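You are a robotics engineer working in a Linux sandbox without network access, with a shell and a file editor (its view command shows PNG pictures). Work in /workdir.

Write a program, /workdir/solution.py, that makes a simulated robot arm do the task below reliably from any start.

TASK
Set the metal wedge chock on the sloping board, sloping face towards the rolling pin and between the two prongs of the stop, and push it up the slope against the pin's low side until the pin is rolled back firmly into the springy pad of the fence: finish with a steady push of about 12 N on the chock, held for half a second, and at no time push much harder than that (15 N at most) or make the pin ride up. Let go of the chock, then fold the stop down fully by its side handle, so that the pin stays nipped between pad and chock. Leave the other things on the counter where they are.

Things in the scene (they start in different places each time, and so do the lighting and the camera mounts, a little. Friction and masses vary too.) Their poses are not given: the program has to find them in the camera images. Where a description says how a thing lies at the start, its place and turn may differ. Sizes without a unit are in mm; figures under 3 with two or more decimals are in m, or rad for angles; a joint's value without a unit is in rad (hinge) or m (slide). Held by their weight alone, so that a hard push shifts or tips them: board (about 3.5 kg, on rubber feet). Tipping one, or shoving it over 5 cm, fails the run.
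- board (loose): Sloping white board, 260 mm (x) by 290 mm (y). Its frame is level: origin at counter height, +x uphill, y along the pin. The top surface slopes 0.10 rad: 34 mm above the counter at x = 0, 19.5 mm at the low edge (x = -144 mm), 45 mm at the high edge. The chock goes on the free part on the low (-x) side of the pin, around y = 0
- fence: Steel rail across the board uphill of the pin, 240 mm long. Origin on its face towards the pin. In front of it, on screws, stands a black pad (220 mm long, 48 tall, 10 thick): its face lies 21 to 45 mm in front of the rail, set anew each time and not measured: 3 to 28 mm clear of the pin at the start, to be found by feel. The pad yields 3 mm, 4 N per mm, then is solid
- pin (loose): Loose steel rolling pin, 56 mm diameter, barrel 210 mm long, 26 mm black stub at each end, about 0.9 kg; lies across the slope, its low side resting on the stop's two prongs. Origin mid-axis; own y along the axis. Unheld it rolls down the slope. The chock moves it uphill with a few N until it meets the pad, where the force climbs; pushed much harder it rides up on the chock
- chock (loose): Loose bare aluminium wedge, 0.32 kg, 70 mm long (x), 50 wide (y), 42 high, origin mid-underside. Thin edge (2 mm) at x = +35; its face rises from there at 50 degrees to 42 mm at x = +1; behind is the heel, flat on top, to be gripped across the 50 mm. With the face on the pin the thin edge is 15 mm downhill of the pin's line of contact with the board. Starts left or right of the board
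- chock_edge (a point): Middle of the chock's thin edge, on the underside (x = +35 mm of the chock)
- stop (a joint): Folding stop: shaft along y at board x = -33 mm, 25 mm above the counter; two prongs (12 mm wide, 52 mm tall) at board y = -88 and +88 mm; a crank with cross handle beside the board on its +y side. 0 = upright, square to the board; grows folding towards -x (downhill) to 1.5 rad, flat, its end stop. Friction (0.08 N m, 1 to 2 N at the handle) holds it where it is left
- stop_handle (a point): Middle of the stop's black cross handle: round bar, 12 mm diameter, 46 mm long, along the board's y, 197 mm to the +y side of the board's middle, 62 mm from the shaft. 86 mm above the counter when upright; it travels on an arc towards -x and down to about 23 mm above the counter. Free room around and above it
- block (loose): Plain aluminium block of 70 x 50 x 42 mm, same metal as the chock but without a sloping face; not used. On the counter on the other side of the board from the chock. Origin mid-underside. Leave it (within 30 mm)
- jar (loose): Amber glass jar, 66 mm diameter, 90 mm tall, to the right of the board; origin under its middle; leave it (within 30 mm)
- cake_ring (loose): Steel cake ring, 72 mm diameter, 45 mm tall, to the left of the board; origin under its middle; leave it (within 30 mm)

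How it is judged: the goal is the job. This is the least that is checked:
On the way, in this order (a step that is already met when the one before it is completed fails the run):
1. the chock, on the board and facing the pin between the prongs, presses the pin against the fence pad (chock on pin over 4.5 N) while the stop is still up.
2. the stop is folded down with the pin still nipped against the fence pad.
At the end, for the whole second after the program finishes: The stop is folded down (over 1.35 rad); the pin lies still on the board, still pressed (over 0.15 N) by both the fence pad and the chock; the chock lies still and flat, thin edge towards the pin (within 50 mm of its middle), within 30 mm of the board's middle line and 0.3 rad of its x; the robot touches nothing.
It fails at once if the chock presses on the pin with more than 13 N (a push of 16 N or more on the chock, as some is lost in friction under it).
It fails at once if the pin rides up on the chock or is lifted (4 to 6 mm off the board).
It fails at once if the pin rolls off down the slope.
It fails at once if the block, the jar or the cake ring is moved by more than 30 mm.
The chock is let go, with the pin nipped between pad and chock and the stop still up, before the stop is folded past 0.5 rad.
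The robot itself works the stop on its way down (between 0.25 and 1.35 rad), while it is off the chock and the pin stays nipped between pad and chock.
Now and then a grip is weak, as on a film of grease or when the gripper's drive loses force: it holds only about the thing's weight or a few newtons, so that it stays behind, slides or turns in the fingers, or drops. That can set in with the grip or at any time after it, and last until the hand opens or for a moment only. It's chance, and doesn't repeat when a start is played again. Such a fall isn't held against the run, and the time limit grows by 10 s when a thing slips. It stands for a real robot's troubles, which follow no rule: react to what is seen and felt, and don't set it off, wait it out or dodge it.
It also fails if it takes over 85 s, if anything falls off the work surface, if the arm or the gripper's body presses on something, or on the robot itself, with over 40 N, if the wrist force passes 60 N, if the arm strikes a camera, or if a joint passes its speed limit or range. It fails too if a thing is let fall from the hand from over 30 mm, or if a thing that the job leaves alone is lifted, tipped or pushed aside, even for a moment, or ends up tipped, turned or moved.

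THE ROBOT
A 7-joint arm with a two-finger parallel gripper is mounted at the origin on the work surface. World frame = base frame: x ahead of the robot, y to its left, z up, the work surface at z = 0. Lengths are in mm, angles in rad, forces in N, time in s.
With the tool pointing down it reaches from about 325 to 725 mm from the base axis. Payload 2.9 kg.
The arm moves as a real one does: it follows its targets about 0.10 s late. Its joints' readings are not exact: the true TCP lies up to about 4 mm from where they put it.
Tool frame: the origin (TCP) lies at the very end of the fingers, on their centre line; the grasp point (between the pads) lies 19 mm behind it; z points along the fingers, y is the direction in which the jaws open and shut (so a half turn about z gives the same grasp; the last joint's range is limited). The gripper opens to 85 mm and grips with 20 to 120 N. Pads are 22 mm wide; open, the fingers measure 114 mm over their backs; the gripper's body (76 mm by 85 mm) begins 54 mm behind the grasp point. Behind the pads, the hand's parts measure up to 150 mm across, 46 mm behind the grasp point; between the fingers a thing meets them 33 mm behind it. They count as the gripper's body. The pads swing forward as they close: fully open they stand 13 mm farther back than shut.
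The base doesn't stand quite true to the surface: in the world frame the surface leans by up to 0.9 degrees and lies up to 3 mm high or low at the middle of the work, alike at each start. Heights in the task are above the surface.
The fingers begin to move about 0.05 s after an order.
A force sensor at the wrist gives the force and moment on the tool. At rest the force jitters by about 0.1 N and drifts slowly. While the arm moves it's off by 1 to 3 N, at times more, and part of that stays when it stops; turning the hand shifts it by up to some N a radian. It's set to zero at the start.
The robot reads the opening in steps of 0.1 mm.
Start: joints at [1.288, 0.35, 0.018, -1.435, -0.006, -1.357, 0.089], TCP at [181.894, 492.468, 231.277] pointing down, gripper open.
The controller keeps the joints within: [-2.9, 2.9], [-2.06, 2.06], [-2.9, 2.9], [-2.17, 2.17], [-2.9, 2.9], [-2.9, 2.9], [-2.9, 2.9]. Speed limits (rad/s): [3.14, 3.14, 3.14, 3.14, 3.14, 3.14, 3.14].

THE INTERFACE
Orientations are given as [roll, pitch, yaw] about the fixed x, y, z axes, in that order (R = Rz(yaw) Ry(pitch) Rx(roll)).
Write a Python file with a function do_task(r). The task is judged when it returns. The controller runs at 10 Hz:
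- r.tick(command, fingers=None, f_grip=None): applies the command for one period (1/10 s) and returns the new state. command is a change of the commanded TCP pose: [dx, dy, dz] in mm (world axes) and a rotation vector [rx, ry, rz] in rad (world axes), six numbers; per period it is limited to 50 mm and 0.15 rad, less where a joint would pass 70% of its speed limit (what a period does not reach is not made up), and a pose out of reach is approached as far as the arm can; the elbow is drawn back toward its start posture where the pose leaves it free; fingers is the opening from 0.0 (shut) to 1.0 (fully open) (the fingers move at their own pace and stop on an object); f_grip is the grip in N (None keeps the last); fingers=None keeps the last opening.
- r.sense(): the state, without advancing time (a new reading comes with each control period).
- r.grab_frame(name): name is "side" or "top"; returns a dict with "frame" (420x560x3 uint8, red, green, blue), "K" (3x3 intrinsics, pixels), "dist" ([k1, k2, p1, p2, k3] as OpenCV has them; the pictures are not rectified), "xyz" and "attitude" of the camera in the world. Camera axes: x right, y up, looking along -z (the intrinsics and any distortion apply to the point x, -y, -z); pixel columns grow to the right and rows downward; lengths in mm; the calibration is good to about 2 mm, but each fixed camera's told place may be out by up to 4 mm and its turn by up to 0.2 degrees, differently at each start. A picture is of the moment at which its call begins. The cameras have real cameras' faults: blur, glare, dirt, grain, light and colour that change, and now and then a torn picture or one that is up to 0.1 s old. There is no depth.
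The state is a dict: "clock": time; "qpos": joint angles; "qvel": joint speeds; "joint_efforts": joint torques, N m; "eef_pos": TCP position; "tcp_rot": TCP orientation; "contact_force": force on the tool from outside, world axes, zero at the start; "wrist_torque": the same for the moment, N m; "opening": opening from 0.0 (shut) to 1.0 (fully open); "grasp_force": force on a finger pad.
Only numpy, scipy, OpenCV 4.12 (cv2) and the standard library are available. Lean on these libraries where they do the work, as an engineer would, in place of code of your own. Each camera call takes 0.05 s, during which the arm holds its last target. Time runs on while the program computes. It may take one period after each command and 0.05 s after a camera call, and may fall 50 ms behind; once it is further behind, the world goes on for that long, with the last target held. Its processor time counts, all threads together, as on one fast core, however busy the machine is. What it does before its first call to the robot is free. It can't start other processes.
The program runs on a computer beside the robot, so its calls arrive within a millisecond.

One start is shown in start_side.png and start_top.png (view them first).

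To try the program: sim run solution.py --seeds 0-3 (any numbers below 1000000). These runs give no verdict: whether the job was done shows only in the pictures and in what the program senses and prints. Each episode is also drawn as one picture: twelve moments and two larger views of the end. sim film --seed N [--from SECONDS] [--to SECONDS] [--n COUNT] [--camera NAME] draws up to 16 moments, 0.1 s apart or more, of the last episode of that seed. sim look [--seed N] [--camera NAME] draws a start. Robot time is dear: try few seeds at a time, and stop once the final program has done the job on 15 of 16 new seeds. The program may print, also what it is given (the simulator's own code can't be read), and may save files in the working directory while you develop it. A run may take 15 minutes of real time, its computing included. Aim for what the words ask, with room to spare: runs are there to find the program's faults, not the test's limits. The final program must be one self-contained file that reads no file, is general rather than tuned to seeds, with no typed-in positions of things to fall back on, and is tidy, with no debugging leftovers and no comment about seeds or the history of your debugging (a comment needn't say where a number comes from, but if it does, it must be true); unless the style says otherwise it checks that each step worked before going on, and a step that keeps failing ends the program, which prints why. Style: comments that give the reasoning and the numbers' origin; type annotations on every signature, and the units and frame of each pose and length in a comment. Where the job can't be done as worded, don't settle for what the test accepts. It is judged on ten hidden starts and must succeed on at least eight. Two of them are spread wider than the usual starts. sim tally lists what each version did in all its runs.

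View /workdir/start_side.png

View /workdir/start_top.png

```bash
cd /workdir; ls -la; sim --help; nproc; python3 -c "import cv2,scipy,numpy;print(cv2.__version__,scipy.__version__,numpy.__version__)"; pip list 2>/dev/null
```

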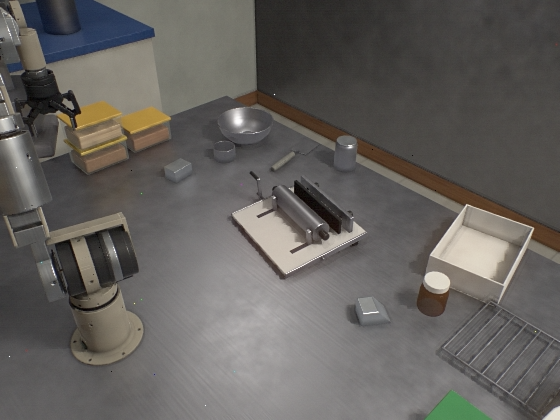

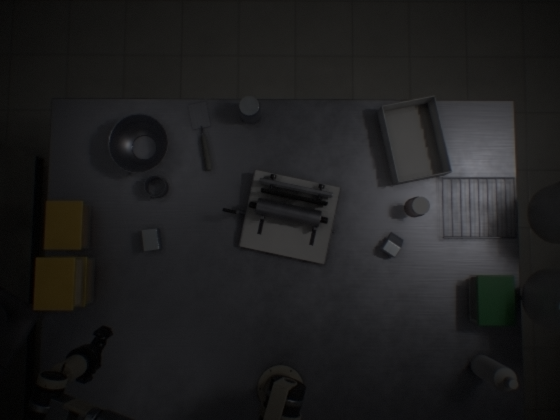

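```text
total 520
drwxr-xr-x  3 agent agent   4096 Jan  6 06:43 .
drwxr-xr-x 23 root  root    4096 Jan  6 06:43 ..
drwxr-xr-x  2 agent agent   4096 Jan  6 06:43 pics
-rw-r--r--  1 agent agent 309720 Jan  1  1970 start_side.png
-rw-r--r--  1 agent agent 206084 Jan  1  1970 start_top.png
usage: sim [-h] {run,look,film,tally} ...

positional arguments:
  {run,look,film,tally}

options:
  -h, --help            show this help message and exit
4
4.12.0 1.16.1 2.3.5
```

```bash
cd /workdir; for c in run look film tally; do sim $c --help; done; ls pics; python3 -c "
import cv2
a=cv2.imread('start_side.png');b=cv2.imread('start_top.png')
cv2.imwrite('/tmp/a.png',cv2.resize(a[140:340,150:460],None,fx=5,fy=5,interpolation=cv2.INTER_CUBIC))
cv2.imwrite('/tmp/b.png',cv2.resize(cv2.convertScaleAbs(b[150:290,130:440],alpha=2.5),None,fx=5,fy=5,interpolation=cv2.INTER_CUBIC))
"
```

View /tmp/a.png

View /tmp/b.png

```text
usage: sim run [-h] [--seeds SEEDS] [--film] program

positional arguments:
  program

options:
  -h, --help     show this help message and exit
  --seeds SEEDS
  --film
usage: sim look [-h] [--seed SEED] [--camera CAMERA]

options:
  -h, --help       show this help message and exit
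  --seed SEED
  --camera CAMERA
usage: sim film [-h] [--seed SEED] [--from START] [--to STOP] [--n N]
                [--camera CAMERA]

options:
  -h, --help       show this help message and exit
  --seed SEED
  --from START
  --to STOP
  --n N
  --camera CAMERA
usage: sim tally [-h] [program]

positional arguments:
  program

options:
  -h, --help  show this help message and exit
```

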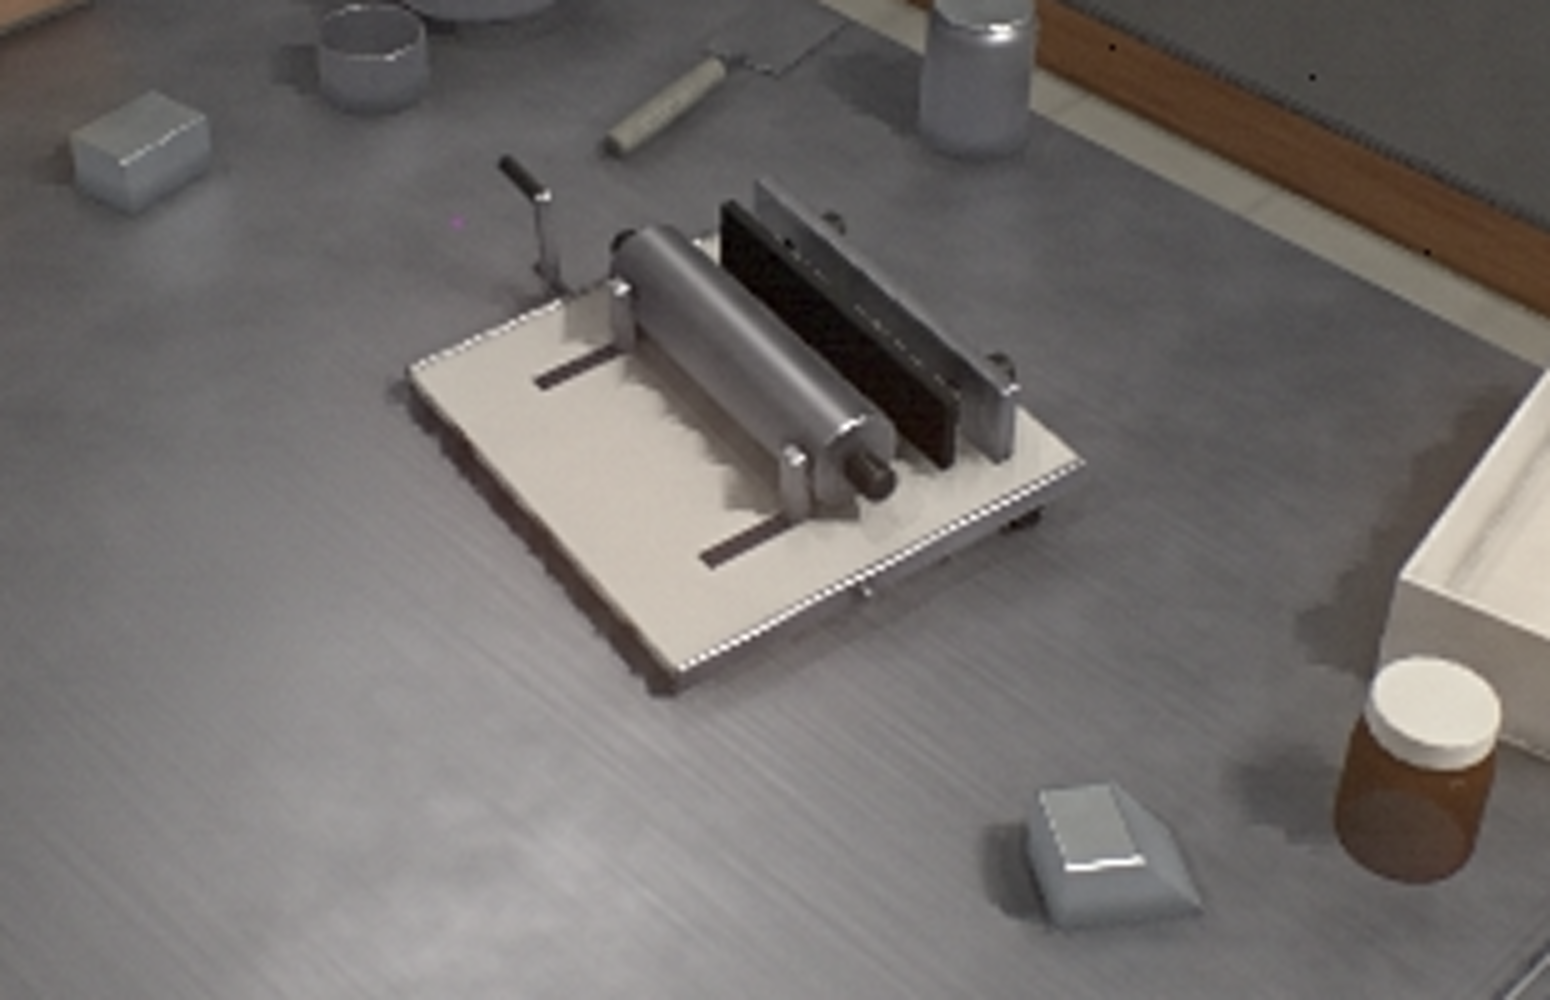

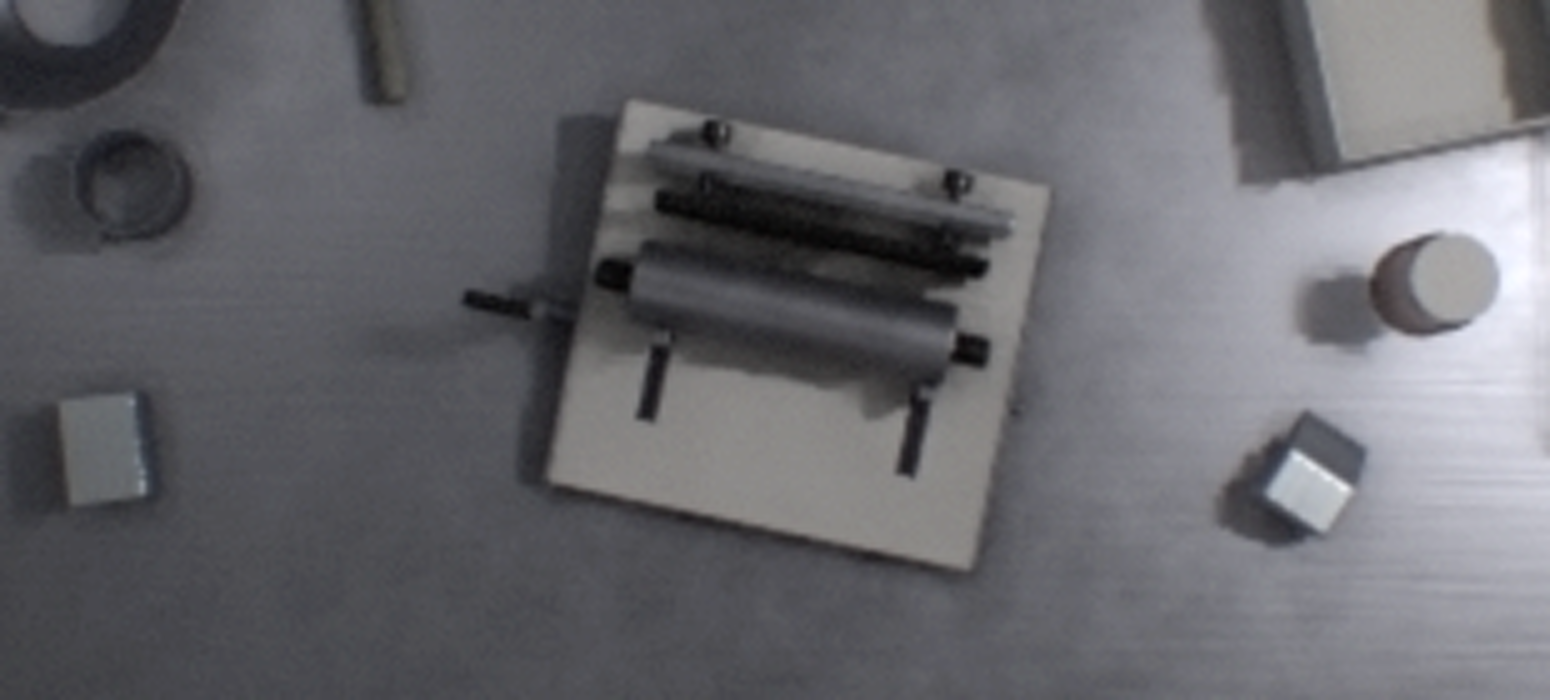

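```bash
cd /workdir; mkdir -p dev/data; cat > dev/cap.py <<'E'
import numpy as np, pickle, time, os
def do_task(r):
    s=r.sense()
    out={'s':s,'side':[],'top':[]}
    for i in range(5):
        for n in('side','top'):
            out[n].append(r.grab_frame(n))
    tag='%d'%(time.time()*1000)+'_%d'%abs(out['top'][0]['xyz'][0]*1000)
    pickle.dump(out,open('/workdir/dev/data/%s.pkl'%tag,'wb'))
    print(tag, s, r.sense()['clock'])
    for n in('side','top'): print({k:v for k,v in out[n][0].items() if k!='frame'})
E
time sim run dev/cap.py --seeds 0-3; ls dev/data pics
```

```text
seed 0: ran (1.8 s)
  peaks (forces smoothed over 0.04 s; joint_speed as a share of its limit): {'wrist_N': 0.01, 'joint_speed': 0.0}
  printed:
    1799217823324_442820 {'clock': 0.0, 'qpos': array([ 1.28700709,  0.35471548,  0.02224429, -1.43476723, -0.00615316,
           -1.35572392,  0.09070901]), 'qvel': array([-0.00150406, -0.00058645, -0.0011022 ,  0.00086273,  0.00022553,
            0.00246859,  0.00044099]), 'joint_efforts': array([-1.03726618e-01, -2.36886836e+01, -1.57982223e+00,  1.72199148e+01,
           -2.08565661e+00, -7.64525578e-02,  2.24303728e-02]), 'eef_pos': array([180.52385224, 493.74033796, 228.42764908]), 'tcp_rot': array([-3.14020044,  0.00366825,  1.21852312]), 'contact_force': array([0., 0., 0.]), 'wrist_torque': array([-0.00307815, -0.00199106, -0.00463003]), 'grasp_force': 0.0, 'opening': 1.0000585480093676} 0.5
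    {'K': array([[525.4375,   0.    , 290.525 ],
           [  0.    , 525.4375, 213.35  ],
           [  0.    ,   0.    ,   1.    ]]), 'dist': array([0.0734, 0.    , 0.    , 0.    , 0.    ]), 'xyz': array([-260.15679974, -852.85759833,  920.5547964 ]), 'attitude': array([ 0.95381813, -0.00206919, -0.78445568])}
    {'K': array([[470.435,   0.   , 279.5  ],
           [  0.   , 470.435, 209.5  ],
           [  0.   ,   0.   ,   1.   ]]), 'dist': array([0., 0., 0., 0., 0.]), 'xyz': array([ 442.82082691,  -22.96420866, 1586.75038331]), 'attitude': array([ 0.08790704,  0.00577807, -1.57672789])}
seed 1: ran (1.8 s)
  peaks (forces smoothed over 0.04 s; joint_speed as a share of its limit): {'wrist_N': 0.01, 'joint_speed': 0.0}
  printed:
    1799217823161_426953 {'clock': 0.0, 'qpos': array([ 1.28700847,  0.35471673,  0.02224238, -1.4347686 , -0.00615277,
           -1.3557203 ,  0.0907063 ]), 'qvel': array([-1.27300411e-03,  3.58404459e-07,  1.91239717e-03,  2.22965881e-03,
            4.23867179e-04,  1.26922316e-03,  8.93670924e-04]), 'joint_efforts': array([-1.00457890e-01, -2.36643611e+01, -1.56812955e+00,  1.72488679e+01,
           -2.06399049e+00, -6.71110378e-02,  2.20495488e-02]), 'eef_pos': array([180.52406105, 493.74075093, 228.42652108]), 'tcp_rot': array([-3.14020059,  0.00366724,  1.21852533]), 'contact_force': array([0., 0., 0.]), 'wrist_torque': array([ 0.00456896, -0.01045356,  0.00309279]), 'grasp_force': 0.0, 'opening': 1.0000585480093676} 0.5
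    {'K': array([[525.4375,   0.    , 290.525 ],
           [  0.    , 525.4375, 213.35  ],
           [  0.    ,   0.    ,   1.    ]]), 'dist': array([0.0734, 0.    , 0.    , 0.    , 0.    ]), 'xyz': array([-260.96912942, -838.0900324 ,  935.91488802]), 'attitude': array([ 0.94360487,  0.02735729, -0.80516092])}
    {'K': array([[470.435,   0.   , 279.5  ],
           [  0.   , 470.435, 209.5  ],
           [  0.   ,   0.   ,   1.   ]]), 'dist': array([0., 0., 0., 0., 0.]), 'xyz': array([ 426.95307625,  -13.63026501, 1610.15310985]), 'attitude': array([ 0.09368469,  0.00831373, -1.59132994])}
seed 2: ran (1.8 s)
  peaks (forces smoothed over 0.04 s; joint_speed as a share of its limit): {'wrist_N': 0.01, 'joint_speed': 0.0}
  printed:
    1799217823301_436477 {'clock': 0.0, 'qpos': array([ 1.28701031,  0.35471678,  0.02224326, -1.43476736, -0.00615426,
           -1.3557192 ,  0.09070722]), 'qvel': array([ 0.001061  ,  0.00063079,  0.00115331, -0.0002892 ,  0.00022881,
            0.00046299,  0.00040524]), 'joint_efforts': array([-1.04165404e-01, -2.36866864e+01, -1.60448135e+00,  1.72196495e+01,
           -2.07899322e+00, -7.48018286e-02, -3.87818884e-03]), 'eef_pos': array([180.5234215 , 493.74198847, 228.42700434]), 'tcp_rot': array([-3.14020153,  0.00366484,  1.2185274 ]), 'contact_force': array([0., 0., 0.]), 'wrist_torque': array([ 0.00115068,  0.00600315, -0.00326954]), 'grasp_force': 0.0, 'opening': 1.0000585480093676} 0.5
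    {'K': array([[525.4375,   0.    , 290.525 ],
           [  0.    , 525.4375, 213.35  ],
           [  0.    ,   0.    ,   1.    ]]), 'dist': array([0.0734, 0.    , 0.    , 0.    , 0.    ]), 'xyz': array([-264.41827429, -836.40181347,  957.7824962 ]), 'attitude': array([ 0.93277676, -0.00191739, -0.80805008])}
    {'K': array([[470.435,   0.   , 279.5  ],
           [  0.   , 470.435, 209.5  ],
           [  0.   ,   0.   ,   1.   ]]), 'dist': array([0., 0., 0., 0., 0.]), 'xyz': array([ 436.47733977,    3.76753851, 1614.89885931]), 'attitude': array([ 0.09071721, -0.01346001, -1.55827642])}
seed 3: ran (1.8 s)
  peaks (forces smoothed over 0.04 s; joint_speed as a share of its limit): {'wrist_N': 0.01, 'joint_speed': 0.0}
  printed:
    1799217822388_450789 {'clock': 0.0, 'qpos': array([ 1.28700898,  0.35471654,  0.02224189, -1.43476752, -0.00615093,
           -1.35572102,  0.09070765]), 'qvel': array([ 2.36215085e-04,  9.42638775e-04, -1.05423554e-04,  7.86970538e-05,
           -5.36706108e-04, -8.91552820e-04,  1.99188694e-04]), 'joint_efforts': array([ -0.07947179, -23.67629984,  -1.59178287,  17.19743694,
            -2.07962556,  -0.06068448,   0.02712575]), 'eef_pos': array([180.52352918, 493.74105248, 228.42695542]), 'tcp_rot': array([-3.14019893,  0.00366683,  1.21852364]), 'contact_force': array([0., 0., 0.]), 'wrist_torque': array([-0.00304084, -0.00422731, -0.0064643 ]), 'grasp_force': 0.0, 'opening': 1.0000585480093676} 0.5
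    {'K': array([[525.4375,   0.    , 290.525 ],
           [  0.    , 525.4375, 213.35  ],
           [  0.    ,   0.    ,   1.    ]]), 'dist': array([0.0734, 0.    , 0.    , 0.    , 0.    ]), 'xyz': array([-280.56604451, -830.91945171,  920.50878699]), 'attitude': array([ 0.95493843, -0.00400155, -0.80293114])}
    {'K': array([[470.435,   0.   , 279.5  ],
           [  0.   , 470.435, 209.5  ],
           [  0.   ,   0.   ,   1.   ]]), 'dist': array([0., 0., 0., 0., 0.]), 'xyz': array([ 450.78906216,  -12.34894549, 1613.86237411]), 'attitude': array([ 0.06903335,  0.01345288, -1.54750895])}
4 run
dev/data:
1799217822388_450789.pkl
1799217823161_426953.pkl
1799217823301_436477.pkl
1799217823324_442820.pkl

pics:

real	0m8.563s
user	0m0.030s
sys	0m0.004s
```

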